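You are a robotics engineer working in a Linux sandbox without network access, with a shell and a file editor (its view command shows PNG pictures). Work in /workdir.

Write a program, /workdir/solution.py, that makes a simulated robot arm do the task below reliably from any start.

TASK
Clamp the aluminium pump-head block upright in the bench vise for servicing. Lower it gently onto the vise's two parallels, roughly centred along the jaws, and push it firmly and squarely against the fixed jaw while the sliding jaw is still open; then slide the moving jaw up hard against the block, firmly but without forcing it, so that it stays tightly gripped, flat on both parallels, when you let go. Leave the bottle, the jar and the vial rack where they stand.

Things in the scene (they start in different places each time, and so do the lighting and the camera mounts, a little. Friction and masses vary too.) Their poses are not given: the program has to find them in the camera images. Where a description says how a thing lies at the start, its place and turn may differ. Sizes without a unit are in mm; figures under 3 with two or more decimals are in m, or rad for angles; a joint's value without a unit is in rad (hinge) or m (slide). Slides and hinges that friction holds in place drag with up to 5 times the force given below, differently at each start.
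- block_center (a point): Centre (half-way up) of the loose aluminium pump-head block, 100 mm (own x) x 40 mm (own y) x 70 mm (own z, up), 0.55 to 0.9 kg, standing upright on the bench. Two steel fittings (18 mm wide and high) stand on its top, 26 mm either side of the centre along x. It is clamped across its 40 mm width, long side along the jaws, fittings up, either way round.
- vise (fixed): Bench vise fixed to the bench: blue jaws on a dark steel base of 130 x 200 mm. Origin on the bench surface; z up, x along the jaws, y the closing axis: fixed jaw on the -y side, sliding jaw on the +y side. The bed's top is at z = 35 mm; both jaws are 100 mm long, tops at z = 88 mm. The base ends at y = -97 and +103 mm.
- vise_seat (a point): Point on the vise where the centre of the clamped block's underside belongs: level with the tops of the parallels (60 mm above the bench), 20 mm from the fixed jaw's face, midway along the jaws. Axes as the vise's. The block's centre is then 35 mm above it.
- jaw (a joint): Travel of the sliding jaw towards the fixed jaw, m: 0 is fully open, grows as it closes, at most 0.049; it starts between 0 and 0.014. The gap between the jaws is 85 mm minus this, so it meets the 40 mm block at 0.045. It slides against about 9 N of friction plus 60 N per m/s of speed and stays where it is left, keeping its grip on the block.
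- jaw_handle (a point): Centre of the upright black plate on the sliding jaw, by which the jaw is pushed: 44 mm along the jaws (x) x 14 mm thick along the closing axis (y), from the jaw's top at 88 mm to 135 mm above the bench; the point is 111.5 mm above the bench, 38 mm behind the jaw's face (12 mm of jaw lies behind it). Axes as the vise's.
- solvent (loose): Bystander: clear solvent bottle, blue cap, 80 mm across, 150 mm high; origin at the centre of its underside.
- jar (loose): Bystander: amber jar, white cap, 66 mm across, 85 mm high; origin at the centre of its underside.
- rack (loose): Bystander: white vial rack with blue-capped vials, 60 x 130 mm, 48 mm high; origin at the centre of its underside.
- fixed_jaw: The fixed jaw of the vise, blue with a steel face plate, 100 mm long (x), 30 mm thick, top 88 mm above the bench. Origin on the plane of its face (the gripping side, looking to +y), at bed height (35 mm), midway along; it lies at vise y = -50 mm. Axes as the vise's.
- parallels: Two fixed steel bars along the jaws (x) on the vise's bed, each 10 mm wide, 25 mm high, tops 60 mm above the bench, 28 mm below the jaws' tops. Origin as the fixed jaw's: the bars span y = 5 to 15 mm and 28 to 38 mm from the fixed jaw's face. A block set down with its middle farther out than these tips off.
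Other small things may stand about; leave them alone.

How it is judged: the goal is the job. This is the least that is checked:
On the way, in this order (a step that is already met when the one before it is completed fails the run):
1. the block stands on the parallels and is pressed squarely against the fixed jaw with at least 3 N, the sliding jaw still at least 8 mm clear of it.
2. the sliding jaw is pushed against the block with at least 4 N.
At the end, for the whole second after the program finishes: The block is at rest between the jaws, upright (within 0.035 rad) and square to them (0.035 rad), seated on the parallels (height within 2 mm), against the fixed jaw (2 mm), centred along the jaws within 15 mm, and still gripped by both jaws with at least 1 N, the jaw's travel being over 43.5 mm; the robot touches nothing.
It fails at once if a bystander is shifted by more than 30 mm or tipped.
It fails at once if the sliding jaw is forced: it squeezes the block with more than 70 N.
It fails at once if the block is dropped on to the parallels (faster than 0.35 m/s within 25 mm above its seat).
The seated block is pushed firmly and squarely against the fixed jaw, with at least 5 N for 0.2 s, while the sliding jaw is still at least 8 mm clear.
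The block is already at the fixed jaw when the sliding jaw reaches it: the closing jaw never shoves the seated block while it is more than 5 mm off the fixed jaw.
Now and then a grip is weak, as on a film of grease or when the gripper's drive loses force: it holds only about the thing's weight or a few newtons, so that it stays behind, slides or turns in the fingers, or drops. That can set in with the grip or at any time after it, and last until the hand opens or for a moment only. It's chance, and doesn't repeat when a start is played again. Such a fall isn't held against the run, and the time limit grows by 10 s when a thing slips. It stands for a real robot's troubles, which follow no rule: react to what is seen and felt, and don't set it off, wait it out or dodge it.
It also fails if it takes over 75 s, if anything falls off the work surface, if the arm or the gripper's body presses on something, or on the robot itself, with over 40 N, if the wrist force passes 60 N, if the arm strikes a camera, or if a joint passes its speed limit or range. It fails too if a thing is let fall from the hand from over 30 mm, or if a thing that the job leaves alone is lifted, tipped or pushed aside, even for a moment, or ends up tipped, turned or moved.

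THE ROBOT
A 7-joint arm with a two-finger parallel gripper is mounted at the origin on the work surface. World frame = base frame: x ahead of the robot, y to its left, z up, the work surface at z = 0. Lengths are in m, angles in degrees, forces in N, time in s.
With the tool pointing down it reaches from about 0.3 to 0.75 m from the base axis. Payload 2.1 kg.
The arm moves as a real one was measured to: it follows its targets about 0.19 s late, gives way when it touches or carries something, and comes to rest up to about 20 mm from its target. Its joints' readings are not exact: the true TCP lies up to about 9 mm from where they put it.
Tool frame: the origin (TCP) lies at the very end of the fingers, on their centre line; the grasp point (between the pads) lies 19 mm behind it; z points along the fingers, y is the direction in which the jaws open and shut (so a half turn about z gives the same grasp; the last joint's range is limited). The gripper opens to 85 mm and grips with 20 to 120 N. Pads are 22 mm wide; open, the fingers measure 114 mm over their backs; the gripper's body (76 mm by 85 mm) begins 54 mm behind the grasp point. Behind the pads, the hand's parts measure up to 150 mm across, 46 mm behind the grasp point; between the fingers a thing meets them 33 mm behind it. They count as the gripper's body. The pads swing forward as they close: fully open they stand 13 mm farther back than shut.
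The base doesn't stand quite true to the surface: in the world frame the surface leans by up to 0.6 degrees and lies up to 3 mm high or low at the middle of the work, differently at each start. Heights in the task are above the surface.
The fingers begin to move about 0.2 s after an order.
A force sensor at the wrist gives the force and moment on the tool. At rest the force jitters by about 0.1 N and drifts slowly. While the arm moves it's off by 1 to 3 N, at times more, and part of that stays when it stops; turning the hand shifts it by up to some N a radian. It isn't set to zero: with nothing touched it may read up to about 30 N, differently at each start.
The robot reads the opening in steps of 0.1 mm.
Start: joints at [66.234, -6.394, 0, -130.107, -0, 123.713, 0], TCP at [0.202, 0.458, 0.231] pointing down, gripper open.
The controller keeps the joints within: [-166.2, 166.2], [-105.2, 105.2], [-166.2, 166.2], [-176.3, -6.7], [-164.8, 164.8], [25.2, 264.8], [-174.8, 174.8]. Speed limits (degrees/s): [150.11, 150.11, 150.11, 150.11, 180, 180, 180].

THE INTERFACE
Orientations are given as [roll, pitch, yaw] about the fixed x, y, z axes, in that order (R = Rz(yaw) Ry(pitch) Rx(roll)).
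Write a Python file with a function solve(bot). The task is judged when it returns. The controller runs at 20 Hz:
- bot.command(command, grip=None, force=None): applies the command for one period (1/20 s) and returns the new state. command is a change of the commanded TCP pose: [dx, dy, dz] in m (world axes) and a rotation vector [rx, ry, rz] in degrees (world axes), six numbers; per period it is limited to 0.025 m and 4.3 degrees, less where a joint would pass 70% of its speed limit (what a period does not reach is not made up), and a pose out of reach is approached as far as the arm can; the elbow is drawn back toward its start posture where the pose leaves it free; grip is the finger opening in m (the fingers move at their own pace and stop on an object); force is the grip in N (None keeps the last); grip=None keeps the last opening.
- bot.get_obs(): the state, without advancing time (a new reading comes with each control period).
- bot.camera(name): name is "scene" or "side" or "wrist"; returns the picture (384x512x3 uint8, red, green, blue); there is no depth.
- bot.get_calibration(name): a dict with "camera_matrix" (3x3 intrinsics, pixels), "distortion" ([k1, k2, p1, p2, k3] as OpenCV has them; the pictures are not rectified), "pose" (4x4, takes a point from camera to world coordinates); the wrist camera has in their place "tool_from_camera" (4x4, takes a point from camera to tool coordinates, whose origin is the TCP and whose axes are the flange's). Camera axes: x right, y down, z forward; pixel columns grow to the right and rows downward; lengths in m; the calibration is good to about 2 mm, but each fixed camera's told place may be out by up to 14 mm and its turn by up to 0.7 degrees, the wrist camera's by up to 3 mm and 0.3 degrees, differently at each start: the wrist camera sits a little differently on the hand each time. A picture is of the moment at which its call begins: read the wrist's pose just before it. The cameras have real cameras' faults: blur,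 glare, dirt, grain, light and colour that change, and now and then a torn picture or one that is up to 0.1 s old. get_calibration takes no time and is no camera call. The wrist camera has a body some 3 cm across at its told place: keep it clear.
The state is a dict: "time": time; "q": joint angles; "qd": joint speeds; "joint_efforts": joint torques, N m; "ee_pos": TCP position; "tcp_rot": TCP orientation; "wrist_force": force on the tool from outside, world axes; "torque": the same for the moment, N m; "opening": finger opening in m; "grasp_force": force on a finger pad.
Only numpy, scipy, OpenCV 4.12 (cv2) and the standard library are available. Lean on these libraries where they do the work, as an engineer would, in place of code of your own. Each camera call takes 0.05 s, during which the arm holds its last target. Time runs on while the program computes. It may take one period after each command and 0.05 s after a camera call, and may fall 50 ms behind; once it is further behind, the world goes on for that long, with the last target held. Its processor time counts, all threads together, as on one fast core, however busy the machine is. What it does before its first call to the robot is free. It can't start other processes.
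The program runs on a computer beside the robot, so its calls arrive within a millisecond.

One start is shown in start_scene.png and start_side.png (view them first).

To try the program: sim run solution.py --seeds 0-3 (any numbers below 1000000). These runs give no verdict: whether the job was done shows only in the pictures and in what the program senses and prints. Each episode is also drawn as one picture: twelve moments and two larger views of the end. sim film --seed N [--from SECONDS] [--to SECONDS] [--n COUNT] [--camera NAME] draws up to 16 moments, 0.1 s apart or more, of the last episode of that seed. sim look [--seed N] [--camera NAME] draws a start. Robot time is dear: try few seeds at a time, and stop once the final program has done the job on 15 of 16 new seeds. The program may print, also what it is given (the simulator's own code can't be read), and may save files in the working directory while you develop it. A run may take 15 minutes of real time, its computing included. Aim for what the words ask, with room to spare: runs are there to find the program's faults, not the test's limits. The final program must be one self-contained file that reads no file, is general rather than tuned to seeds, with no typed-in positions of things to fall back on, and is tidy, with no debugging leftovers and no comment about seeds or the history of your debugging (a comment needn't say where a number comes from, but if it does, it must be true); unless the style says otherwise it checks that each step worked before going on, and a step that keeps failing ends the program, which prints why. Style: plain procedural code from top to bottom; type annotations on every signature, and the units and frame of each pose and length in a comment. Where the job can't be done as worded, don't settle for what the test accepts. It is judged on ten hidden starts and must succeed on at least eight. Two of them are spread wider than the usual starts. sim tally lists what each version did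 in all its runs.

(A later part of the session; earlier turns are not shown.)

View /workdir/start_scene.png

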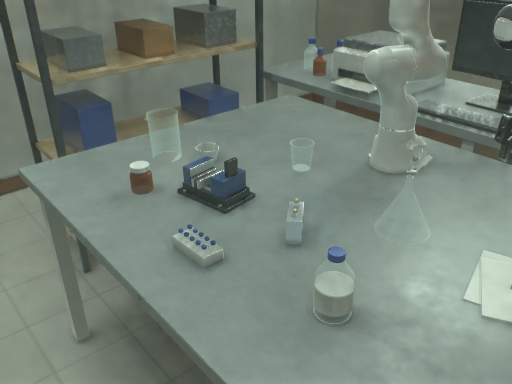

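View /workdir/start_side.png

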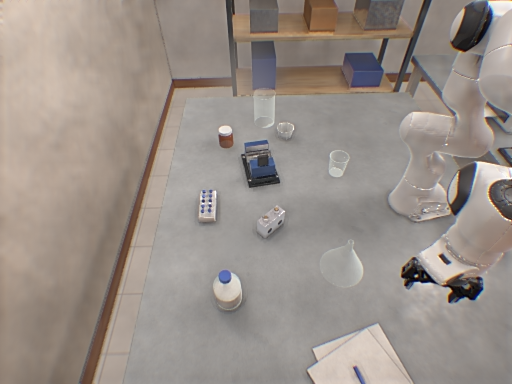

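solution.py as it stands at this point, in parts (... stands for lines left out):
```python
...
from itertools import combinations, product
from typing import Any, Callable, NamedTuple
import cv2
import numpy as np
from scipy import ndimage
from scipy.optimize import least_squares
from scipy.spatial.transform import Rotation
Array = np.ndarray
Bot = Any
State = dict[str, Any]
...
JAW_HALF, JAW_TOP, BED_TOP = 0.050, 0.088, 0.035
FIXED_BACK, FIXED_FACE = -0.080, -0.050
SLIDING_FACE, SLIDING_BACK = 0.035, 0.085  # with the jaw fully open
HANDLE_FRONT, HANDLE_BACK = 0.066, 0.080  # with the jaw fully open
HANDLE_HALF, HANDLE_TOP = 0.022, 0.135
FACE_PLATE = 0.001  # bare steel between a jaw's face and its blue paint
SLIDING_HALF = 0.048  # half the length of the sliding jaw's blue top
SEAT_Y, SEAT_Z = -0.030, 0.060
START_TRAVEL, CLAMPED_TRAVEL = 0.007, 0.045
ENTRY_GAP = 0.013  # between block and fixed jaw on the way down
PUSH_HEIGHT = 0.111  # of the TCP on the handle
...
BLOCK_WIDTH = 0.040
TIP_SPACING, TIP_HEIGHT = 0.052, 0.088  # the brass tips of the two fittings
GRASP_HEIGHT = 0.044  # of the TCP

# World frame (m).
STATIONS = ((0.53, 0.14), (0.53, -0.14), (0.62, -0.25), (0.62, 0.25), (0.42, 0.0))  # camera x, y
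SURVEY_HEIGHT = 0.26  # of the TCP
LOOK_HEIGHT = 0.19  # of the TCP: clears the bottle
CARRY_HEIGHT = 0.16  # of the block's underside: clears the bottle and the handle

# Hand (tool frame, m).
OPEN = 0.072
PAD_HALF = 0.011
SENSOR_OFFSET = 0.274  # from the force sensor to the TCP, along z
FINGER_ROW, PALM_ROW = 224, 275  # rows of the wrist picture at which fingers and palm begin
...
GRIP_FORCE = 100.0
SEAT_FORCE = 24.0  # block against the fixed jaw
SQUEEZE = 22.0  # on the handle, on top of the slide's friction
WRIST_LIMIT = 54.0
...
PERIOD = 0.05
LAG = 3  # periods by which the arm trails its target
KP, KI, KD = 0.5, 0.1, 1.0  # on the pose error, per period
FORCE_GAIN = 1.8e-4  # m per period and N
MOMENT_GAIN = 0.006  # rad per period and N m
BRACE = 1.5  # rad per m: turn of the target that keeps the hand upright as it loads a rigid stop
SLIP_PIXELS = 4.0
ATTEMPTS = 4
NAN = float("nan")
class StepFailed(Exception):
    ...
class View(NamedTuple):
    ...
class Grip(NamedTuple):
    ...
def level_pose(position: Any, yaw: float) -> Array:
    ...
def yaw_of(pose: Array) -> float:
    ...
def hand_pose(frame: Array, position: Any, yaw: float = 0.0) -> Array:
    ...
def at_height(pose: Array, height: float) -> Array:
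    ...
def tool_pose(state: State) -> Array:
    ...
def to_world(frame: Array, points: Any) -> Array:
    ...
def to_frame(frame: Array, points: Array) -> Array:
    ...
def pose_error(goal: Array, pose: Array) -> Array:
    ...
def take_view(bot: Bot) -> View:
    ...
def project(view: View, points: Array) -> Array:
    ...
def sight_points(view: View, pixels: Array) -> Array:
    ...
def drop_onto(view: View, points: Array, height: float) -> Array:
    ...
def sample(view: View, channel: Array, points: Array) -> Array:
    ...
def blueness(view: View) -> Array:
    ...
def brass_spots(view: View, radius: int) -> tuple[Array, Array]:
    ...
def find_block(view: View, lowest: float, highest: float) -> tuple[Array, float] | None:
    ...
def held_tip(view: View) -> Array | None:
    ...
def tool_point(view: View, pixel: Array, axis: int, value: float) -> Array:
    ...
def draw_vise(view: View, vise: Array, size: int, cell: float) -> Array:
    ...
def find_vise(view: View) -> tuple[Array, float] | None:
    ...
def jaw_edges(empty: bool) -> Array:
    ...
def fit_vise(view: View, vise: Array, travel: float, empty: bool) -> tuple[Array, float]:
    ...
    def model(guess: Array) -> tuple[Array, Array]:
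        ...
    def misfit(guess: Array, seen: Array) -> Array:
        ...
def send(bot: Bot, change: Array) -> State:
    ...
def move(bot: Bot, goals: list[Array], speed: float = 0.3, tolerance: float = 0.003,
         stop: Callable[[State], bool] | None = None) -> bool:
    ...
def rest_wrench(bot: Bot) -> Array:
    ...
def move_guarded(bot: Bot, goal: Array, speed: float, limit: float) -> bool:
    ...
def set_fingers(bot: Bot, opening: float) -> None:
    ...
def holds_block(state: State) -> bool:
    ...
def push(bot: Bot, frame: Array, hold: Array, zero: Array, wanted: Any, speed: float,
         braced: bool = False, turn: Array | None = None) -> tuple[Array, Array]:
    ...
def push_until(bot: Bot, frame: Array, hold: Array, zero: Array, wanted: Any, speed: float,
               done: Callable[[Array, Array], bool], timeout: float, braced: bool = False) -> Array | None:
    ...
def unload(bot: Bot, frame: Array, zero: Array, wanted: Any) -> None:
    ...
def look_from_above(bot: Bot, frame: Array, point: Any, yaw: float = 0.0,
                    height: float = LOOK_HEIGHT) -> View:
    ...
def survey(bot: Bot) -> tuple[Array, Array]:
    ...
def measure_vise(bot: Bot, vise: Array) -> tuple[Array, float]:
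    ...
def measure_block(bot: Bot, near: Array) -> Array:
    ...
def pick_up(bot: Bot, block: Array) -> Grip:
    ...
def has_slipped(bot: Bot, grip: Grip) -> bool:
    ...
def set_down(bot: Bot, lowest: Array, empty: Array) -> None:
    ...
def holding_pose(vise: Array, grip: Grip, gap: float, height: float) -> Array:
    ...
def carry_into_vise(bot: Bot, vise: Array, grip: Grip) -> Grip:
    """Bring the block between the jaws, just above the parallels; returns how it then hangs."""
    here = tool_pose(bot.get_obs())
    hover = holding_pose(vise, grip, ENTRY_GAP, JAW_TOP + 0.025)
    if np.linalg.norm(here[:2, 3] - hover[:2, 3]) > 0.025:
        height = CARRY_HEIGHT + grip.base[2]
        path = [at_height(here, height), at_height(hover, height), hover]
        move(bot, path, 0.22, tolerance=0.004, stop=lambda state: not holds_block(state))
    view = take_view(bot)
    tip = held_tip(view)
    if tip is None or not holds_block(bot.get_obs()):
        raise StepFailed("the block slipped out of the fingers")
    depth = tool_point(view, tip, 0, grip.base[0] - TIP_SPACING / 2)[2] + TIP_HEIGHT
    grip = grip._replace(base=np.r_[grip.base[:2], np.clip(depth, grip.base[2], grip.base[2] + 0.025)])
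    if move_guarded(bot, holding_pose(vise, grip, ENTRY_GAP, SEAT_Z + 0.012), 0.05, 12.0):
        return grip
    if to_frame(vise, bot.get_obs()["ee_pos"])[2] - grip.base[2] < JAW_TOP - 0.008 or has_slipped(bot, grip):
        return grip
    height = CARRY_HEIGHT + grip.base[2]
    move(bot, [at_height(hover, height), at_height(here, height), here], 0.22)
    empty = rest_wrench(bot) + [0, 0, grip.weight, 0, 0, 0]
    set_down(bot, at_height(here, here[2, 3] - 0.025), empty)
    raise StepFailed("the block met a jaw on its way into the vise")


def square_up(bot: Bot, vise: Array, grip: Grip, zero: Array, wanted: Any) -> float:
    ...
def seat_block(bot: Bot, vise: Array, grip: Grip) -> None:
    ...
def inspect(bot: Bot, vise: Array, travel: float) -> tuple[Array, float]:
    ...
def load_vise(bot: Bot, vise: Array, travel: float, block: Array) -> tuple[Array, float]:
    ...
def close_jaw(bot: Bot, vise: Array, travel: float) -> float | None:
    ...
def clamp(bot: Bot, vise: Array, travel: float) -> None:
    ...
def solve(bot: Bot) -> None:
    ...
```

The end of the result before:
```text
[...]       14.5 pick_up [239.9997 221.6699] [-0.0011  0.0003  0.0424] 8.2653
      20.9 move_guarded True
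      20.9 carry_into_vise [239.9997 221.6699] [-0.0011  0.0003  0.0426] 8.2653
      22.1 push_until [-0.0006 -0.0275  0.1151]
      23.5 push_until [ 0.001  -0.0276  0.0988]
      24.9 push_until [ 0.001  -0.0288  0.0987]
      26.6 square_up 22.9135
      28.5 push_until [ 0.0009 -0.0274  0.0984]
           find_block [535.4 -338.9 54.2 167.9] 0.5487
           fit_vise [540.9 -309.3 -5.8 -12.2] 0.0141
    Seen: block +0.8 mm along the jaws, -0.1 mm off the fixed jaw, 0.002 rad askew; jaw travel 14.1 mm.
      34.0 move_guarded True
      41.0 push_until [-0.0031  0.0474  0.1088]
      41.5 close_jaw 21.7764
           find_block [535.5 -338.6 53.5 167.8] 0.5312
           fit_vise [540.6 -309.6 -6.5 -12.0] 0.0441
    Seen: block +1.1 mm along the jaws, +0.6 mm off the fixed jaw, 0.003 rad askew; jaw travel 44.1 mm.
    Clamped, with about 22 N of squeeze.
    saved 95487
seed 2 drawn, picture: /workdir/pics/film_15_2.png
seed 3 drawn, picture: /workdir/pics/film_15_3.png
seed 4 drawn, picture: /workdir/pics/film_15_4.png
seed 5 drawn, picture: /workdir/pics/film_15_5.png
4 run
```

```bash
cd /workdir; cat > an6.py <<'E'
import pickle,numpy as np,solution as S,sys
np.set_printoptions(precision=2,suppress=True,linewidth=200)
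k,yaw,t0,t1,st=sys.argv[1],*map(float,sys.argv[2:6])
D=pickle.load(open(f'd/r{k}.pkl','rb'));O=[o for c,g,o in D['log']];yaw=np.radians(yaw);R=S.level_pose([0,0,0],yaw)[:3,:3]
zero=np.mean([np.r_[o['wrist_force'],o['torque']] for o in O if t0<o['time']<=t0+.21],0)
p0=None
for o in [o for o in O if t0<o['time']<t1][::int(st)]:
    T=S.tool_pose(o);F=o['wrist_force']-zero[:3];M=o['torque']-zero[3:]-np.cross(.302*T[:3,2],F)
    if p0 is None:p0=o['ee_pos']
    e=np.degrees(S.pose_error(T,S.level_pose([0,0,0],yaw)@np.diag([1,-1,-1,1.]))[3:]@R)
    print(f"{o['time']:.2f} F",F@R,'M',M@R,'tilt',e,'p',(o['ee_pos']-p0)@R*1e3,round(o['opening']*1e3,1))
E
python3 an6.py 87614 -23.8 17.9 27.5 4;echo; python3 an6.py 7605 5 19.2 28 4; echo;  python3 an6.py 7605 5 31.8 40 5
```

View /workdir/pics/film_15_5.png

```text
17.95 F [0.04 0.09 0.08] M [-0.03  0.01 -0.01] tilt [-0.18 -0.02 -0.36] p [0. 0. 0.] 38.7
18.15 F [0.04 0.09 0.02] M [-0.02  0.01 -0.  ] tilt [-0.17 -0.03 -0.44] p [ 0.05  0.05 -0.05] 38.7
18.35 F [ 0.28 -0.14 -0.35] M [0.07 0.09 0.  ] tilt [-0.16 -0.01 -0.62] p [ 1.04 -1.39 -0.21] 38.7
18.55 F [-0.1  -0.34 -0.1 ] M [ 0.08 -0.04 -0.02] tilt [-0.1   0.05 -0.46] p [ 2.83 -5.39 -1.59] 38.7
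18.75 F [-0.39  1.54  0.4 ] M [ 0.06 -0.02  0.07] tilt [-0.05  0.14 -0.18] p [ 3.67 -9.32 -3.51] 38.7
18.95 F [ 0.61  2.62 -1.28] M [0.01 0.03 0.04] tilt [ 0.33 -0.02  0.15] p [ 3.3  -9.69 -3.05] 38.7
19.15 F [ 0.98  3.94 -1.58] M [-0.03  0.04  0.03] tilt [ 0.62 -0.24  0.15] p [ 2.83 -9.84 -2.11] 38.7
19.35 F [0.96 3.38 1.07] M [-0.12  0.06 -0.01] tilt [ 0.62 -0.34  0.19] p [ 2.69 -9.79 -2.13] 38.7
19.55 F [1.34 3.86 1.15] M [-0.13  0.05 -0.1 ] tilt [ 0.55 -0.36  0.25] p [ 2.17 -9.79 -2.65] 38.7
19.75 F [1.27 3.97 1.22] M [-0.07  0.02 -0.17] tilt [ 0.47 -0.33  0.38] p [ 0.56 -9.64 -4.04] 38.7
19.95 F [0.71 4.19 1.6 ] M [-0.14  0.06 -0.2 ] tilt [ 0.29 -0.13  0.51] p [-1.19 -9.44 -6.93] 38.7
20.15 F [-6.25  1.79 18.1 ] M [-0.28 -0.48 -0.16] tilt [0.09 0.12 0.6 ] p [ -2.74  -9.19 -12.04] 38.7
20.50 F [-3.58  2.44  9.75] M [-0.09 -0.25 -0.02] tilt [0.03 0.08 0.56] p [ -2.68  -9.23 -12.01] 38.7
20.70 F [-2.78  5.53  9.07] M [-0.13 -0.25 -0.02] tilt [-0.03  0.05  0.48] p [ -2.71  -9.44 -12.1 ] 38.7
20.90 F [-1.32  9.05  8.34] M [-0.11 -0.14  0.02] tilt [-0.09  0.03  0.19] p [ -2.66  -9.83 -12.19] 38.7
21.10 F [-0.8  12.55  8.22] M [-0.21 -0.1   0.04] tilt [-0.12 -0.02  0.17] p [ -2.66 -10.02 -12.24] 38.7
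21.30 F [-0.34 15.63  8.24] M [-0.3   0.06  0.04] tilt [-0.06 -0.17  0.14] p [ -2.65 -10.22 -12.29] 38.7
21.50 F [-0.15 18.14  8.63] M [-0.39  0.26  0.05] tilt [-0.05 -0.3   0.15] p [ -2.66 -10.31 -12.34] 38.7
21.70 F [-0.39 19.67  9.08] M [-0.4   0.25  0.05] tilt [-0.05 -0.33  0.15] p [ -2.64 -10.4  -12.35] 38.7
22.05 F [-0.46 20.82  9.4 ] M [-0.43  0.3   0.04] tilt [-0.07 -0.33  0.15] p [ -2.64 -10.46 -12.37] 38.7
22.25 F [ 0.31 21.91  7.88] M [-0.33  0.43 -0.01] tilt [-0.17 -0.41  0.16] p [ -2.62 -10.5  -12.38] 38.7
22.45 F [ 0.19 22.42  7.97] M [-0.32  0.44 -0.03] tilt [-0.21 -0.44  0.17] p [ -2.59 -10.51 -12.4 ] 38.7
22.65 F [ 0.21 22.7   9.34] M [-0.3   0.48 -0.02] tilt [-0.22 -0.43  0.17] p [ -2.66 -10.58 -12.47] 38.7
22.85 F [ 1.06 23.66  9.45] M [-0.28  0.4  -0.  ] tilt [-0.26 -0.39  0.17] p [ -2.71 -10.62 -12.51] 38.7
23.05 F [-0.28 23.14 10.19] M [-0.17 -0.11 -0.08] tilt [-0.5  -0.06  0.18] p [ -2.79 -10.66 -12.59] 38.7
23.25 F [-0.89 22.82 10.53] M [-0.08 -0.3  -0.04] tilt [-0.74  0.06  0.16] p [ -2.78 -10.61 -12.62] 38.7
23.45 F [ 0.54 23.6   9.84] M [ 0.01  0.01 -0.01] tilt [-0.94 -0.09  0.15] p [ -2.76 -10.63 -12.68] 38.7
23.65 F [-0.2  19.26 10.03] M [ 0.04 -0.01 -0.  ] tilt [-0.97 -0.13  0.15] p [ -2.73 -10.36 -12.61] 38.7
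23.85 F [-0.33 15.18  9.71] M [ 0.06 -0.14 -0.01] tilt [-1.04 -0.04  0.16] p [ -2.74 -10.1  -12.57] 38.7
24.05 F [-1.22 11.64  9.29] M [ 0.35 -0.43 -0.02] tilt [-1.12  0.06  0.16] p [ -2.75  -9.93 -12.5 ] 38.7
24.25 F [-0.42  8.74  8.91] M [ 0.36 -0.4   0.19] tilt [-1.1   0.11  0.11] p [ -2.76  -9.75 -12.42] 38.7
24.45 F [0.03 6.67 8.61] M [ 0.26 -0.43  0.27] tilt [-1.09  0.16  0.06] p [ -2.7   -9.64 -12.35] 38.7
24.65 F [0.54 5.12 8.4 ] M [ 0.18 -0.37  0.25] tilt [-1.06  0.18  0.02] p [ -2.72  -9.48 -12.31] 38.7
24.85 F [0.72 4.25 8.11] M [ 0.12 -0.36  0.22] tilt [-1.04  0.2  -0.01] p [ -2.77  -9.35 -12.29] 38.7
25.05 F [0.7  3.51 7.81] M [ 0.12 -0.36  0.23] tilt [-1.02  0.21 -0.05] p [ -2.72  -9.34 -12.26] 38.7
25.25 F [0.64 2.95 7.54] M [ 0.19 -0.4   0.2 ] tilt [-1.    0.21 -0.06] p [ -2.71  -9.25 -12.22] 38.7
25.45 F [0.52 2.85 7.55] M [ 0.14 -0.42  0.2 ] tilt [-1.    0.21 -0.07] p [ -2.66  -9.28 -12.2 ] 38.7
25.65 F [0.77 2.58 7.48] M [ 0.16 -0.31  0.19] tilt [-1.    0.21 -0.07] p [ -2.7   -9.22 -12.21] 38.7
25.85 F [ 0.28 -0.26  7.27] M [0.18 0.07 0.  ] tilt [-1.29  0.55 -0.27] p [ -3.13 -12.08 -14.21] 59.3
26.05 F [-0.19  0.11  7.35] M [ 0.06 -0.08  0.  ] tilt [-1.41  0.61 -0.46] p [ -2.28 -14.11 -15.22] 72.0
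26.25 F [-0.07  0.28  7.37] M [ 0.01 -0.05  0.01] tilt [-1.42  0.63 -0.46] p [ -2.34 -14.17 -15.25] 72.0
26.45 F [-0.69 -0.28  5.48] M [ 0.19 -0.23  0.01] tilt [-1.78  1.06 -0.49] p [ -1.72 -14.05  -6.81] 72.0
26.65 F [0.99 0.35 6.97] M [ 0.03  0.23 -0.01] tilt [-1.85  0.96 -0.68] p [  2.46 -11.95  43.17] 72.0
26.85 F [-0.5  -0.32  9.67] M [ 0.15 -0.1  -0.02] tilt [-1.24  0.06  1.58] p [ -0.09 -12.26  90.1 ] 72.0
27.05 F [-0.5  -0.24  7.67] M [ 0.15 -0.15 -0.02] tilt [-1.53  0.75  9.93] p [-5.32 -8.48 85.04] 72.0
27.25 F [-0.09  0.01  7.37] M [ 0.08 -0.03 -0.04] tilt [-1.42  1.34 22.98] p [-5.8   4.34 77.7 ] 72.0
27.45 F [ 0.25 -0.43  7.37] M [ 0.17  0.11 -0.05] tilt [-0.69  0.74 38.99] p [-1.91 22.62 81.15] 72.0

19.25 F [0.02 0.03 0.21] M [-0.    0.01 -0.  ] tilt [0.03 0.01 0.2 ] p [0. 0. 0.] 38.5
19.45 F [-0.02 -0.05 -0.05] M [0.02 0.   0.  ] tilt [ 0.01 -0.03  0.15] p [ 0.22 -0.11 -0.03] 38.5
19.65 F [0.35 0.24 0.12] M [-0.05  0.09  0.01] tilt [ 0.03 -0.04  0.13] p [ 0.05 -0.46 -0.13] 38.5
19.85 F [ 0.37  0.02 -0.29] M [0.02 0.14 0.01] tilt [ 0.   -0.04 -0.11] p [-1.59 -3.66 -0.16] 38.5
20.05 F [-0.2   0.26 -0.27] M [-0.08 -0.02 -0.01] tilt [-0.1  -0.17 -0.4 ] p [-2.35 -8.19  1.04] 38.5
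20.25 F [-1.39  2.49  0.49] M [ 0.06 -0.01  0.11] tilt [-0.13 -0.35 -0.5 ] p [ -1.03 -10.53   1.84] 38.5
20.45 F [-1.68  3.7   0.77] M [ 0.   -0.06  0.12] tilt [-0.03 -0.42 -0.47] p [  0.83 -10.73   0.8 ] 38.5
20.65 F [-0.58  3.15  1.3 ] M [-0.04 -0.02  0.11] tilt [ 0.03 -0.36 -0.36] p [  2.26 -10.74  -1.05] 38.5
20.85 F [0.22 2.58 1.39] M [-0.01  0.01  0.12] tilt [ 0.06 -0.12 -0.15] p [  2.87 -10.77  -4.38] 38.5
21.05 F [0.92 3.32 4.09] M [-0.12 -0.07  0.1 ] tilt [ 0.16  0.25 -0.02] p [  2.19 -10.71  -8.94] 38.5
21.25 F [-2.02  3.96  5.99] M [-0.03  0.2  -0.02] tilt [0.16 0.24 0.06] p [  2.55 -10.76  -9.18] 38.5
21.60 F [-1.37  4.98  6.9 ] M [-0.07  0.19 -0.08] tilt [0.17 0.24 0.11] p [  2.49 -10.83  -9.22] 38.5
21.80 F [-0.07  7.74  7.44] M [-0.04  0.24 -0.23] tilt [0.09 0.29 0.22] p [  2.38 -10.99  -9.24] 38.5
22.00 F [-0.43 11.47  8.85] M [-0.11  0.22 -0.31] tilt [0.03 0.31 0.27] p [  2.38 -11.19  -9.23] 38.5
22.20 F [-0.99 14.87  9.74] M [-0.2   0.12 -0.28] tilt [-0.09  0.35  0.24] p [  2.37 -11.38  -9.21] 38.5
22.40 F [-1.21 17.34 10.47] M [-0.19  0.06 -0.23] tilt [-0.15  0.37  0.23] p [  2.37 -11.5   -9.22] 38.5
22.60 F [-1.36 19.31 11.95] M [-0.21  0.1  -0.22] tilt [-0.15  0.36  0.21] p [  2.34 -11.62  -9.24] 38.5
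22.95 F [-1.61 21.18 12.96] M [-0.3   0.11 -0.19] tilt [-0.12  0.34  0.2 ] p [  2.31 -11.73  -9.24] 38.5
23.15 F [-0.71 21.75 10.75] M [-0.2   0.05 -0.1 ] tilt [-0.37  0.48  0.14] p [  2.31 -11.74  -9.23] 38.5
23.35 F [-0.07 22.01  8.21] M [-0.07 -0.03 -0.05] tilt [-0.66  0.64  0.11] p [  2.35 -11.74  -9.22] 38.5
23.55 F [-0.35 22.8   7.77] M [-0.06 -0.11 -0.01] tilt [-0.83  0.73  0.08] p [  2.37 -11.7   -9.23] 38.5
23.75 F [-1.38 23.67  8.63] M [-0.05 -0.26  0.02] tilt [-0.91  0.77  0.07] p [  2.37 -11.76  -9.24] 38.5
23.95 F [-3.02 24.74 11.81] M [-0.06 -0.33  0.03] tilt [-0.96  0.78  0.07] p [  2.41 -11.74  -9.29] 38.5
24.15 F [-3.11 25.03 12.36] M [-0.02 -0.3   0.02] tilt [-0.98  0.73  0.07] p [  2.39 -11.75  -9.33] 38.5
24.35 F [-1.07 24.39 10.76] M [-0.01  0.08 -0.  ] tilt [-1.12  0.47  0.1 ] p [  2.45 -11.67  -9.34] 38.5
24.55 F [ 0.29 20.46  8.34] M [ 0.02  0.28 -0.03] tilt [-1.2   0.32  0.12] p [  2.53 -11.41  -9.34] 38.5
24.75 F [ 1.41 15.2   6.24] M [-0.03  0.47  0.01] tilt [-1.16  0.19  0.11] p [  2.58 -11.06  -9.39] 38.5
24.95 F [ 1.59 11.41  5.18] M [-0.05  0.53  0.06] tilt [-1.1   0.12  0.09] p [  2.51 -10.86  -9.42] 38.5
25.15 F [1.35 8.84 5.09] M [-0.14  0.52  0.08] tilt [-1.06  0.08  0.09] p [  2.51 -10.72  -9.4 ] 38.5
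25.35 F [0.77 6.72 5.2 ] M [-0.14  0.48  0.11] tilt [-1.03  0.08  0.09] p [  2.51 -10.56  -9.44] 38.5
25.55 F [0.37 5.32 5.44] M [-0.11  0.45  0.1 ] tilt [-1.02  0.07  0.09] p [  2.55 -10.45  -9.42] 38.5
25.75 F [0.03 4.35 5.65] M [-0.13  0.45  0.07] tilt [-1.02  0.07  0.1 ] p [  2.57 -10.38  -9.42] 38.5
25.95 F [-0.14  3.55  5.7 ] M [-0.13  0.42  0.07] tilt [-1.01  0.07  0.1 ] p [  2.54 -10.32  -9.46] 38.5
26.15 F [-0.21  3.07  5.84] M [-0.15  0.44  0.07] tilt [-1.04  0.08  0.09] p [  2.55 -10.29  -9.46] 38.5
26.35 F [-0.4   2.58  5.79] M [-0.13  0.36  0.07] tilt [-1.1   0.12  0.06] p [  2.56 -10.22  -9.5 ] 38.5
26.55 F [-0.25  0.62  5.98] M [-0.06 -0.04  0.01] tilt [-1.13  0.17  0.02] p [  2.22 -10.22  -9.7 ] 44.4
26.75 F [ 0.11 -0.01  6.2 ] M [ 0.1   0.06 -0.01] tilt [-1.26  0.03 -0.18] p [  1.76 -12.61  -7.78] 71.6
26.95 F [ 0.18 -0.02  6.23] M [ 0.11  0.08 -0.01] tilt [-1.3  -0.03 -0.22] p [  1.8  -13.18  -6.93] 72.0
27.15 F [-0.04 -0.02  4.81] M [0.11 0.04 0.  ] tilt [-1.43 -0.28 -0.23] p [  2.78 -13.74  -3.95] 72.0
27.35 F [-0.43  0.86  4.6 ] M [-0.15 -0.07  0.01] tilt [-1.41 -0.3  -0.29] p [  3.66 -14.2   27.47] 72.0
27.55 F [0.29 0.15 7.62] M [ 0.07  0.11 -0.01] tilt [-1.74 -1.04 -1.71] p [  5.12 -15.19  86.68] 72.0
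27.75 F [-0.37  0.44  7.54] M [ 0.02 -0.04  0.01] tilt [-1.57 -0.82 -8.43] p [  0.04 -15.95  95.28] 72.0
27.95 F [0.13 0.12 4.46] M [ 0.09  0.06 -0.  ] tilt [ -1.3    0.39 -20.16] p [ -6.36 -24.91  80.24] 72.0

31.85 F [ 0.   -0.04 -0.15] M [-0.    0.01  0.  ] tilt [ -0.06   0.07 -90.  ] p [0. 0. 0.] 0.0
32.10 F [-0.12  0.08  0.01] M [-0.02 -0.04 -0.02] tilt [ -0.05   0.04 -90.01] p [ 0.1  -0.08  0.02] 0.0
32.35 F [-0.22 -0.01 -0.1 ] M [ 0.   -0.08 -0.  ] tilt [ -0.13  -0.05 -90.48] p [-1.22 -4.94  0.09] 0.0
32.60 F [ 0.11  4.58 -1.32] M [-0.19 -0.03  0.03] tilt [ -0.13  -0.09 -90.7 ] p [-2.   -8.12  0.28] 0.0
32.85 F [-2.27 10.84  1.01] M [-0.52 -0.15 -0.01] tilt [ -0.13  -0.1  -89.95] p [-2.05 -8.42  0.31] 0.0
33.10 F [-1.32 13.27 -1.21] M [-0.64 -0.06 -0.04] tilt [  0.11  -0.01 -89.56] p [-2.11 -9.72  0.43] 0.0
33.35 F [-1.56 13.38 -1.51] M [-0.48 -0.1  -0.03] tilt [  0.26   0.13 -89.62] p [ -2.19 -15.77   0.49] 0.0
33.60 F [-2.06 14.12 -1.76] M [-0.66 -0.1  -0.03] tilt [  0.16   0.36 -89.83] p [ -2.37 -24.01   0.48] 0.0
33.85 F [-2.73 14.87 -1.8 ] M [-0.88 -0.18 -0.01] tilt [  0.13   0.44 -89.97] p [ -2.47 -32.76   0.52] 0.0
34.10 F [-2.54 14.28 -1.84] M [-0.67 -0.07 -0.01] tilt [  0.12   0.38 -90.02] p [ -2.58 -41.9    0.54] 0.0
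34.35 F [-2.81 14.43 -1.92] M [-0.69 -0.08 -0.02] tilt [  0.1    0.3  -90.01] p [ -2.69 -51.29   0.56] 0.0
34.60 F [-3.67 20.33 -1.19] M [-1.01 -0.2  -0.01] tilt [  0.02   0.76 -89.79] p [ -2.91 -52.39   0.64] 0.0
34.85 F [-4.27 24.49 -0.64] M [-1.19 -0.22 -0.03] tilt [  0.18   1.09 -89.7 ] p [ -2.98 -52.51   0.71] 0.0
35.10 F [-4.81 28.31 -0.39] M [-1.34 -0.29 -0.04] tilt [  0.36   1.21 -89.71] p [ -2.95 -52.67   0.78] 0.0
35.35 F [-4.36 30.64 -0.63] M [-1.44 -0.23 -0.04] tilt [  0.37   1.21 -89.73] p [ -2.97 -52.81   0.81] 0.0
35.60 F [-4.2  32.09 -1.02] M [-1.5  -0.26 -0.03] tilt [  0.38   1.21 -89.74] p [ -2.98 -52.89   0.83] 0.0
35.85 F [-3.91 33.12 -1.06] M [-1.59 -0.23 -0.04] tilt [  0.38   1.2  -89.75] p [ -2.99 -52.96   0.85] 0.0
36.10 F [-4.28 33.84 -0.96] M [-1.57 -0.25 -0.04] tilt [  0.38   1.19 -89.75] p [ -2.96 -53.01   0.89] 0.0
36.35 F [-5.69 35.55 -0.32] M [-1.69 -0.31 -0.06] tilt [  0.38   1.17 -89.73] p [ -2.88 -53.07   0.9 ] 0.0
36.60 F [-6.68 34.6   0.44] M [-1.62 -0.35 -0.08] tilt [  0.21   1.1  -89.5 ] p [ -2.92 -53.1    0.84] 0.0
36.85 F [-3.67 28.36 -0.81] M [-1.34 -0.24 -0.05] tilt [  0.23   1.12 -89.48] p [ -3.05 -52.74   0.75] 0.0
37.10 F [-0.78 21.94 -2.31] M [-1.03 -0.04 -0.02] tilt [  0.42   0.91 -89.49] p [ -3.05 -52.36   0.69] 0.0
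37.35 F [ 0.38 15.31 -2.52] M [-0.76  0.04  0.01] tilt [  0.7    0.74 -89.61] p [ -2.96 -51.93   0.62] 0.0
37.60 F [ 0.41 10.13 -2.24] M [-0.48  0.03  0.02] tilt [  1.07   0.84 -90.01] p [ -2.84 -51.47   0.56] 0.0
37.85 F [-0.12  6.64 -1.68] M [-0.31  0.   -0.01] tilt [  1.14   0.88 -90.07] p [ -2.79 -51.21   0.53] 0.0
38.10 F [-0.7   4.51 -1.28] M [-0.25 -0.07 -0.  ] tilt [  1.14   0.88 -90.06] p [ -2.77 -51.07   0.51] 0.0
38.35 F [-0.76  2.97 -0.82] M [-0.18 -0.04 -0.01] tilt [  1.14   0.89 -90.05] p [ -2.77 -50.97   0.48] 0.0
38.60 F [-0.89  1.82 -0.62] M [-0.12 -0.06 -0.02] tilt [  1.15   0.89 -90.04] p [ -2.76 -50.87   0.45] 0.0
38.85 F [-0.53  0.83 -0.41] M [-0.05 -0.03  0.01] tilt [  1.15   0.89 -90.03] p [ -2.72 -50.77   0.45] 0.0
39.10 F [ 0.07 -0.43  0.55] M [ 0.08  0.02 -0.01] tilt [  1.22   0.88 -89.78] p [ -1.66 -48.36   0.85] 0.0
39.35 F [ 0.1   0.38 -0.11] M [-0.11  0.03 -0.01] tilt [  1.18   1.05 -89.66] p [ -1.68 -40.51   0.82] 0.0
39.60 F [-0.12 -0.12 -1.73] M [-0.01 -0.05  0.01] tilt [  1.35   0.62 -89.65] p [ -0.74 -40.78   7.82] 0.0
39.85 F [-0.83  0.73 -0.81] M [-0.17 -0.28 -0.02] tilt [  1.24   0.9  -89.59] p [ -0.58 -41.7   64.3 ] 0.0
```

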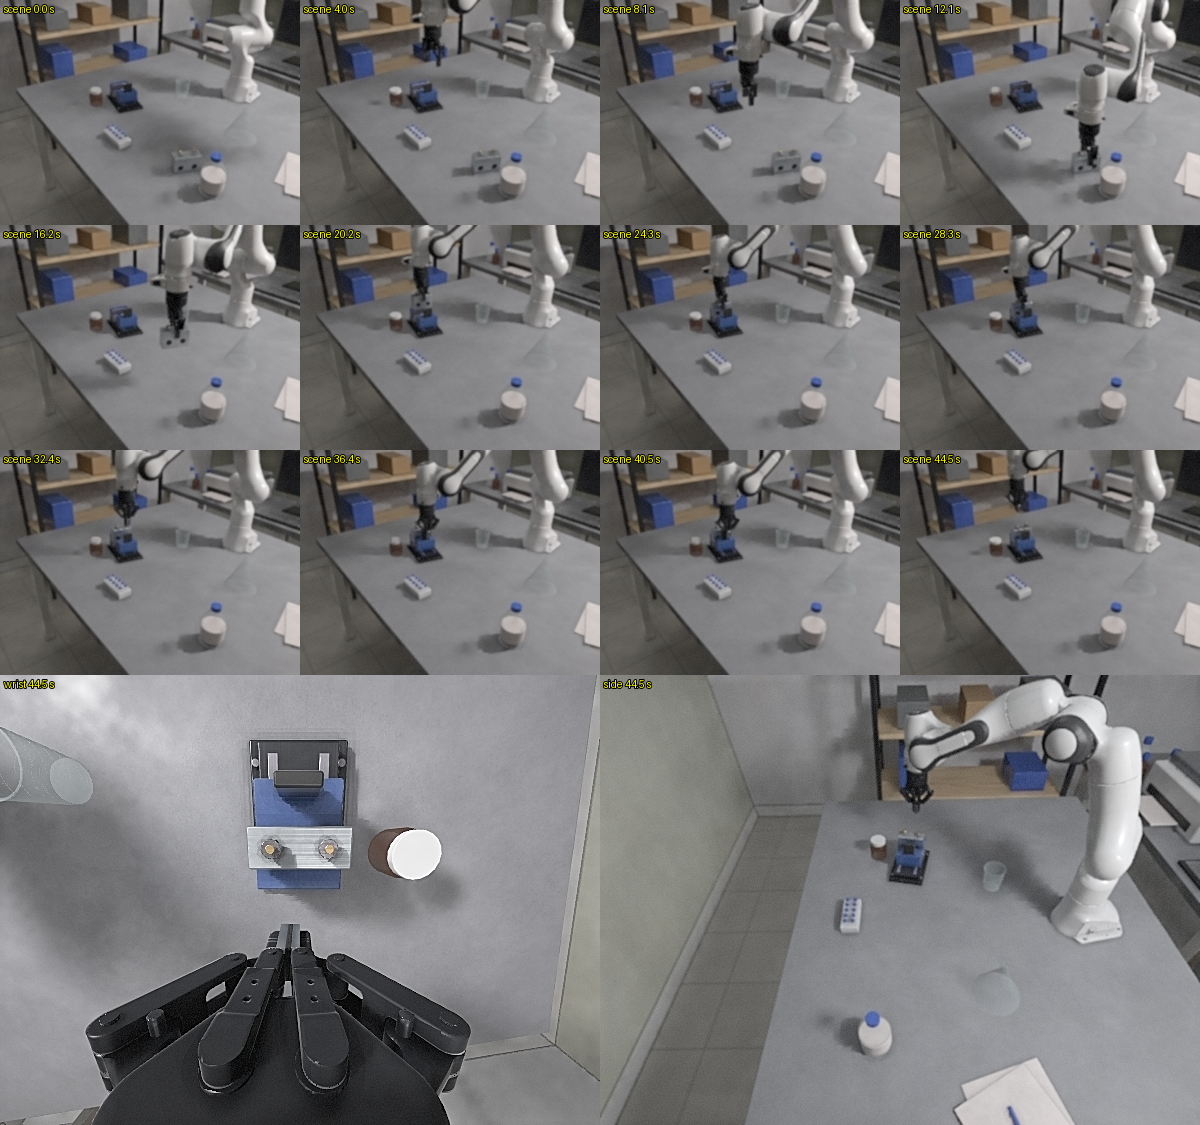

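```bash
cd /workdir; python3 - <<'E'
s=open('solution.py').read()
def rep(a,b):
    global s
    assert s.count(a)==1,a
    s=s.replace(a,b)
rep('''    if np.linalg.norm(here[:2, 3] - hover[:2, 3]) > 0.025:
        height = CARRY_HEIGHT + grip.base[2]
''','''    height = CARRY_HEIGHT + grip.base[2]  # of the TCP: world, m
    underside = to_frame(vise, to_world(here, grip.base))[2]
    if np.linalg.norm(here[:2, 3] - hover[:2, 3]) > 0.025 or not SEAT_Z < underside < JAW_TOP - 0.005:
''')
rep("    height = CARRY_HEIGHT + grip.base[2]\n    move(bot, [at_height(hover","    move(bot, [at_height(hover")
rep("CARRY_HEIGHT = 0.16 ","CARRY_HEIGHT = 0.165 ")
open('solution.py','w').write(s)
E
sed -i "s/'find_vise find_block fit_vise pick_up carry_into_vise push_until square_up move_guarded close_jaw'/'survey measure_vise measure_block pick_up carry_into_vise push_until square_up'/" wrap.txt
cat solution.py wrap.txt > dev.py; sim run dev.py --seeds 6-13
```

```text
seed 6: ran (42.1 s)
  peaks (forces smoothed over 0.04 s; joint_speed as a share of its limit): {'wrist_N': 36.23, 'joint_speed': 0.43}
  printed:
      4.5 survey [520.2 222.9 0.0 -8.0] [565.0 -147.5 5.0 -76.5]
      6.3 measure_vise [519.8 224.2 0.6 -6.8] -0.0004
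      8.3 measure_block [563.1 -146.7 6.6 101.9]
      13.6 pick_up [239.9189 219.5235] [-0.0024  0.0003  0.0424] 6.4497
      18.9 carry_into_vise [239.9189 219.5235] [-0.0024  0.0003  0.0424] 6.4497
      19.9 push_until [ 0.0047 -0.0264  0.1116]
      20.9 push_until [ 0.0007 -0.0264  0.105 ]
      22.6 push_until [ 0.0009 -0.0273  0.1048]
      24.2 square_up 22.8374
      26.4 push_until [ 0.0009 -0.0261  0.1047]
    Seen: block -0.4 mm along the jaws, -0.1 mm off the fixed jaw, 0.003 rad askew; jaw travel 4.2 mm.
      38.9 push_until [0.0018 0.0464 0.1072]
    Seen: block -0.3 mm along the jaws, -0.3 mm off the fixed jaw, 0.007 rad askew; jaw travel 45.2 mm.
    Clamped, with about 21 N of squeeze.
    saved 79579
seed 7: ran (44.26 s, 0.06 s of it while the program computed)
  peaks (forces smoothed over 0.04 s; joint_speed as a share of its limit): {'wrist_N': 23.57, 'joint_speed': 0.7}
  printed:
      4.5 survey [524.2 -149.1 0.0 -16.0] [536.3 278.5 -2.4 82.1]
      5.7 measure_vise [521.0 -146.1 -0.7 -15.4] 0.0072
      8.1 measure_block [540.8 284.1 4.0 -98.2]
      13.3 pick_up [237.0943 224.1275] [0.0003 0.002  0.0421] 7.4030
      19.0 carry_into_vise [237.0943 224.1275] [0.0003 0.002  0.0421] 7.4030
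      20.1 push_until [-0.0009 -0.0259  0.1137]
      21.1 push_until [ 0.     -0.0252  0.1017]
      22.4 push_until [-0.0001 -0.026   0.1014]
      24.1 square_up 23.2225
      25.9 push_until [ 0.     -0.025   0.1012]
    Seen: block +0.6 mm along the jaws, -0.6 mm off the fixed jaw, 0.001 rad askew; jaw travel 9.1 mm.
      37.5 push_until [-0.187  -0.1288  0.1956]
    Seen: block +5.2 mm along the jaws, +15.2 mm off the fixed jaw, 0.015 rad askew; jaw travel -7.4 mm.
    Seen: block +3.8 mm along the jaws, +12.9 mm off the fixed jaw, 0.021 rad askew; jaw travel -4.7 mm.
    Stopped: the block is not centred and square at the fixed jaw.
    saved 81283
seed 8: ran (40.11 s, 0.06 s of it while the program computed)
  peaks (forces smoothed over 0.04 s; joint_speed as a share of its limit): {'wrist_N': 34.77, 'joint_speed': 0.43}
  printed:
      4.5 survey [548.2 122.9 0.0 16.0] [549.0 -163.2 3.9 154.0]
      6.0 measure_vise [548.7 121.6 -4.9 16.7] 0.0051
      7.8 measure_block [542.7 -165.0 0.8 154.2]
      12.9 pick_up [236.7377 223.9161] [0.0002 0.0022 0.0422] 6.7700
      17.5 carry_into_vise [236.7377 223.9161] [0.0002 0.0022 0.0423] 6.7700
      18.2 push_until [-0.001  -0.0243  0.1136]
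      18.9 push_until [ 0.0009 -0.0246  0.1061]
      20.6 push_until [ 0.0007 -0.0258  0.106 ]
      22.2 square_up 23.1857
      24.1 push_until [ 0.0006 -0.0247  0.1058]
    Seen: block +1.1 mm along the jaws, +0.1 mm off the fixed jaw, 0.004 rad askew; jaw travel 10.3 mm.
      36.5 push_until [0.0008 0.0495 0.11  ]
    Seen: block +1.3 mm along the jaws, -0.3 mm off the fixed jaw, 0.002 rad askew; jaw travel 46.6 mm.
    Clamped, with about 20 N of squeeze.
    saved 95495
seed 9: ran (53.58 s, 0.08 s of it while the program computed)
  peaks (forces smoothed over 0.04 s; joint_speed as a share of its limit): {'wrist_N': 36.23, 'joint_speed': 0.44}
  printed:
      4.5 survey [455.7 -167.0 0.0 16.0] [608.9 138.9 -8.4 -174.8]
      5.7 measure_vise [456.2 -169.1 -2.2 16.4] 0.0044
      8.1 measure_block [614.6 139.7 -1.5 -174.0]
      13.2 pick_up [241.2789 221.9089] [-0.0003 -0.0003  0.0437] 8.3858
      18.1 carry_into_vise [241.2789 221.9089] [-0.0003 -0.0003  0.0551] 8.3858
      19.2 push_until [-0.0032 -0.0268  0.1272]
      20.4 push_until [ 0.0011 -0.0266  0.1163]
      21.4 push_until [ 0.0009 -0.0264  0.1163]
    Trying again: the block moved in the fingers on its way to the parallels.
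      23.6 measure_block [463.6 -195.2 62.3 -163.5]
      29.6 pick_up [240.4241 222.2841] [-0.0005  0.0001  0.0428] 8.8158
      30.5 carry_into_vise [240.4241 222.2841] [-0.0005  0.0001  0.0429] 8.8158
      31.7 push_until [-0.0042 -0.0266  0.1172]
      32.9 push_until [-0.0009 -0.0264  0.1027]
      34.0 push_until [-0.0012 -0.0271  0.1027]
      35.7 square_up 22.5803
      37.5 push_until [-0.001  -0.026   0.1023]
    Seen: block -4.1 mm along the jaws, +0.2 mm off the fixed jaw, 0.005 rad askew; jaw travel 8.6 mm.
      50.0 push_until [-0.0024  0.0486  0.1103]
    Seen: block -4.2 mm along the jaws, -0.1 mm off the fixed jaw, 0.001 rad askew; jaw travel 45.7 mm.
    Clamped, with about 22 N of squeeze.
    saved 65843
seed 10: ran (40.87 s, 0.12 s of it while the program computed)
  peaks (forces smoothed over 0.04 s; joint_speed as a share of its limit): {'wrist_N': 36.73, 'joint_speed': 0.43}
  printed:
      4.5 survey [607.6 25.0 0.0 -20.0] [493.0 -193.4 5.0 147.6]
      5.7 measure_vise [613.0 31.0 -4.0 -19.8] 0.0123
      7.2 measure_block [483.0 -194.6 0.1 148.0]
      12.6 pick_up [235.3106 223.8328] [0.0006 0.0031 0.0431] 6.5089
      17.4 carry_into_vise [235.3106 223.8328] [0.0006 0.0031 0.0435] 6.5089
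      18.6 push_until [ 0.0014 -0.0242  0.1144]
      19.6 push_until [-0.0031 -0.0236  0.1054]
      21.1 push_until [-0.003  -0.0247  0.1051]
      22.8 square_up 23.2992
      25.0 push_until [-0.0029 -0.0237  0.1053]
    Seen: block -2.9 mm along the jaws, +0.8 mm off the fixed jaw, 0.001 rad askew; jaw travel 15.1 mm.
      37.5 push_until [0.0024 0.0459 0.1067]
    Seen: block -2.6 mm along the jaws, +0.0 mm off the fixed jaw, 0.001 rad askew; jaw travel 45.3 mm.
    Clamped, with about 22 N of squeeze.
    saved 71607
seed 11: ran (40.1 s)
  peaks (forces smoothed over 0.04 s; joint_speed as a share of its limit): {'wrist_N': 35.48, 'joint_speed': 0.44}
  printed:
      4.5 survey [512.2 146.9 0.0 -28.0] [511.4 -136.6 -2.9 -30.5]
      6.0 measure_vise [507.1 144.8 -8.8 -26.6] 0.0075
      7.5 measure_block [504.7 -137.9 -7.0 150.2]
      12.8 pick_up [239.9674 225.0396] [0.0009 0.0003 0.0421] 7.1527
      17.4 carry_into_vise [239.9674 225.0396] [0.0009 0.0003 0.0421] 7.1527
      18.5 push_until [ 0.0015 -0.0269  0.1108]
      19.6 push_until [-0.0017 -0.0271  0.1051]
      21.2 push_until [-0.0017 -0.0281  0.1048]
      22.9 square_up 23.2194
      24.9 push_until [-0.0016 -0.0272  0.105 ]
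    Seen: block +1.0 mm along the jaws, -0.4 mm off the fixed jaw, 0.005 rad askew; jaw travel 12.1 mm.
      36.9 push_until [0.0016 0.0441 0.1072]
    Seen: block +1.6 mm along the jaws, -0.5 mm off the fixed jaw, 0.001 rad askew; jaw travel 45.8 mm.
    Clamped, with about 20 N of squeeze.
    saved 97942
seed 12: ran (40.9 s)
  peaks (forces smoothed over 0.04 s; joint_speed as a share of its limit): {'wrist_N': 36.45, 'joint_speed': 0.43}
  printed:
      4.5 survey [596.2 -181.1 0.0 -20.0] [598.9 162.7 -8.4 42.6]
      6.2 measure_vise [589.0 -170.6 1.3 -18.5] 0.0103
      8.3 measure_block [605.1 163.1 -0.9 -137.4]
      13.3 pick_up [238.1575 225.6499] [0.0013 0.0014 0.0423] 8.1155
      18.6 carry_into_vise [238.1575 225.6499] [0.0013 0.0014 0.0423] 8.1155
      19.6 push_until [-0.0019 -0.0245  0.1137]
      20.6 push_until [-0.0015 -0.0241  0.1019]
      22.1 push_until [-0.0018 -0.0252  0.1017]
      23.8 square_up 22.8272
      25.6 push_until [-0.0019 -0.0239  0.1014]
    Seen: block -3.3 mm along the jaws, +1.0 mm off the fixed jaw, 0.004 rad askew; jaw travel 14.8 mm.
      37.7 push_until [0.0019 0.0492 0.1088]
    Seen: block -2.6 mm along the jaws, +0.9 mm off the fixed jaw, 0.008 rad askew; jaw travel 44.2 mm.
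    Clamped, with about 22 N of squeeze.
    saved 95854
seed 13: ran (40.8 s)
  peaks (forces smoothed over 0.04 s; joint_speed as a share of its limit): {'wrist_N': 34.88, 'joint_speed': 0.45}
  printed:
      4.5 survey [431.7 -123.0 0.0 -12.0] [588.5 290.9 -4.7 -169.1]
      5.6 measure_vise [431.0 -121.3 -1.0 -13.3] 0.0127
      8.6 measure_block [590.4 290.9 1.7 -168.8]
      13.7 pick_up [241.3923 220.276 ] [-0.0014 -0.0004  0.0435] 8.3632
      19.1 carry_into_vise [241.3923 220.276 ] [-0.0014 -0.0004  0.0435] 8.3632
      20.1 push_until [ 0.0017 -0.0276  0.1154]
      21.0 push_until [ 0.001  -0.0271  0.104 ]
      22.3 push_until [ 0.0011 -0.0277  0.1038]
      23.9 square_up 24.0572
      25.9 push_until [ 0.001  -0.0268  0.1037]
    Seen: block -0.8 mm along the jaws, -0.0 mm off the fixed jaw, 0.006 rad askew; jaw travel 14.3 mm.
      37.3 push_until [0.0001 0.0489 0.1103]
    Seen: block -0.9 mm along the jaws, -0.2 mm off the fixed jaw, 0.004 rad askew; jaw travel 45.6 mm.
    Clamped, with about 21 N of squeeze.
    saved 37540
seed 6 drawn, picture: /workdir/pics/film_23_6.png
seed 7 drawn, picture: /workdir/pics/film_23_7.png
seed 8 drawn, picture: /workdir/pics/film_23_8.png
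seed 9 drawn, picture: /workdir/pics/film_23_9.png
seed 10 drawn, picture: /workdir/pics/film_23_10.png
seed 11 drawn, picture: /workdir/pics/film_23_11.png
seed 12 drawn, picture: /workdir/pics/film_23_12.png
seed 13 drawn, picture: /workdir/pics/film_23_13.png
8 run
```

View /workdir/pics/film_23_7.png

```bash
cd /workdir; python3 - <<'E'
import pickle,numpy as np
np.set_printoptions(precision=3,suppress=True,linewidth=200)
D=pickle.load(open('d/r81283.pkl','rb'))
for c,g,o in D['log'][::10]:
    if 28<o['time']<38: print(round(o['time'],1),o['ee_pos'],o['tcp_rot'],o['q'][6].round())
E
```

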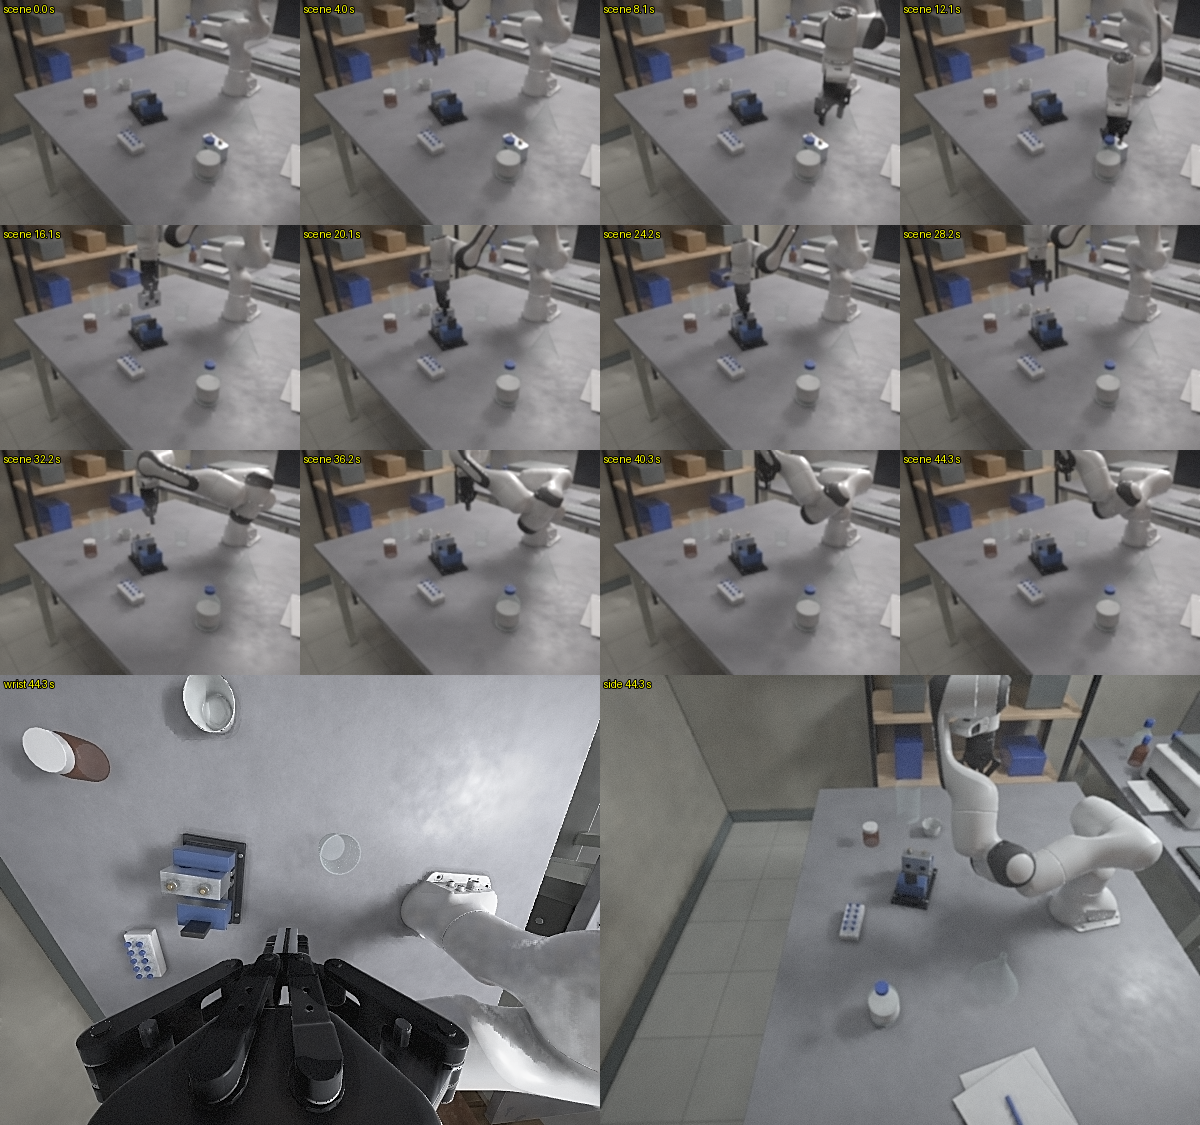

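```text
28.1 [ 0.493 -0.214  0.192] [179.563  -0.558 -79.696] 57.0
28.6 [ 0.488 -0.23   0.191] [ 179.977   -0.32  -105.125] 80.0
29.2 [ 0.489 -0.231  0.19 ] [-179.983   -0.137 -107.493] 82.0
29.7 [ 0.497 -0.214  0.19 ] [-179.955   -0.036 -124.658] 101.0
30.2 [ 0.508 -0.177  0.185] [-179.939   -0.398 -159.977] 141.0
30.7 [ 0.512 -0.145  0.178] [-179.211   -1.26   171.34 ] 173.0
31.2 [ 0.503 -0.114  0.151] [176.694  -4.533 157.057] 173.0
31.7 [ 0.527 -0.074  0.189] [170.713  -9.341 133.58 ] 174.0
32.2 [ 0.463 -0.151  0.189] [179.4    -8.539 115.033] 174.0
32.7 [ 0.38  -0.192  0.223] [-178.333   -4.299  100.823] 174.0
33.2 [ 0.353 -0.194  0.246] [-179.313   -5.565   95.305] 174.0
33.7 [ 0.353 -0.192  0.24 ] [-178.794   -6.201   95.5  ] 174.0
34.2 [ 0.348 -0.195  0.231] [-178.974   -6.44    95.016] 174.0
34.7 [ 0.339 -0.2    0.22 ] [-179.627   -6.663   93.853] 174.0
35.2 [ 0.329 -0.205  0.208] [179.735  -7.079  92.327] 174.0
35.7 [ 0.314 -0.212  0.2  ] [179.2    -7.109  90.134] 174.0
36.2 [ 0.304 -0.216  0.196] [178.871  -7.1    88.667] 174.0
36.7 [ 0.303 -0.216  0.194] [178.813  -7.198  88.473] 174.0
37.2 [ 0.303 -0.216  0.194] [178.783  -7.25   88.424] 174.0
37.7 [ 0.302 -0.226  0.189] [178.443  -6.743  87.937] 174.0
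```

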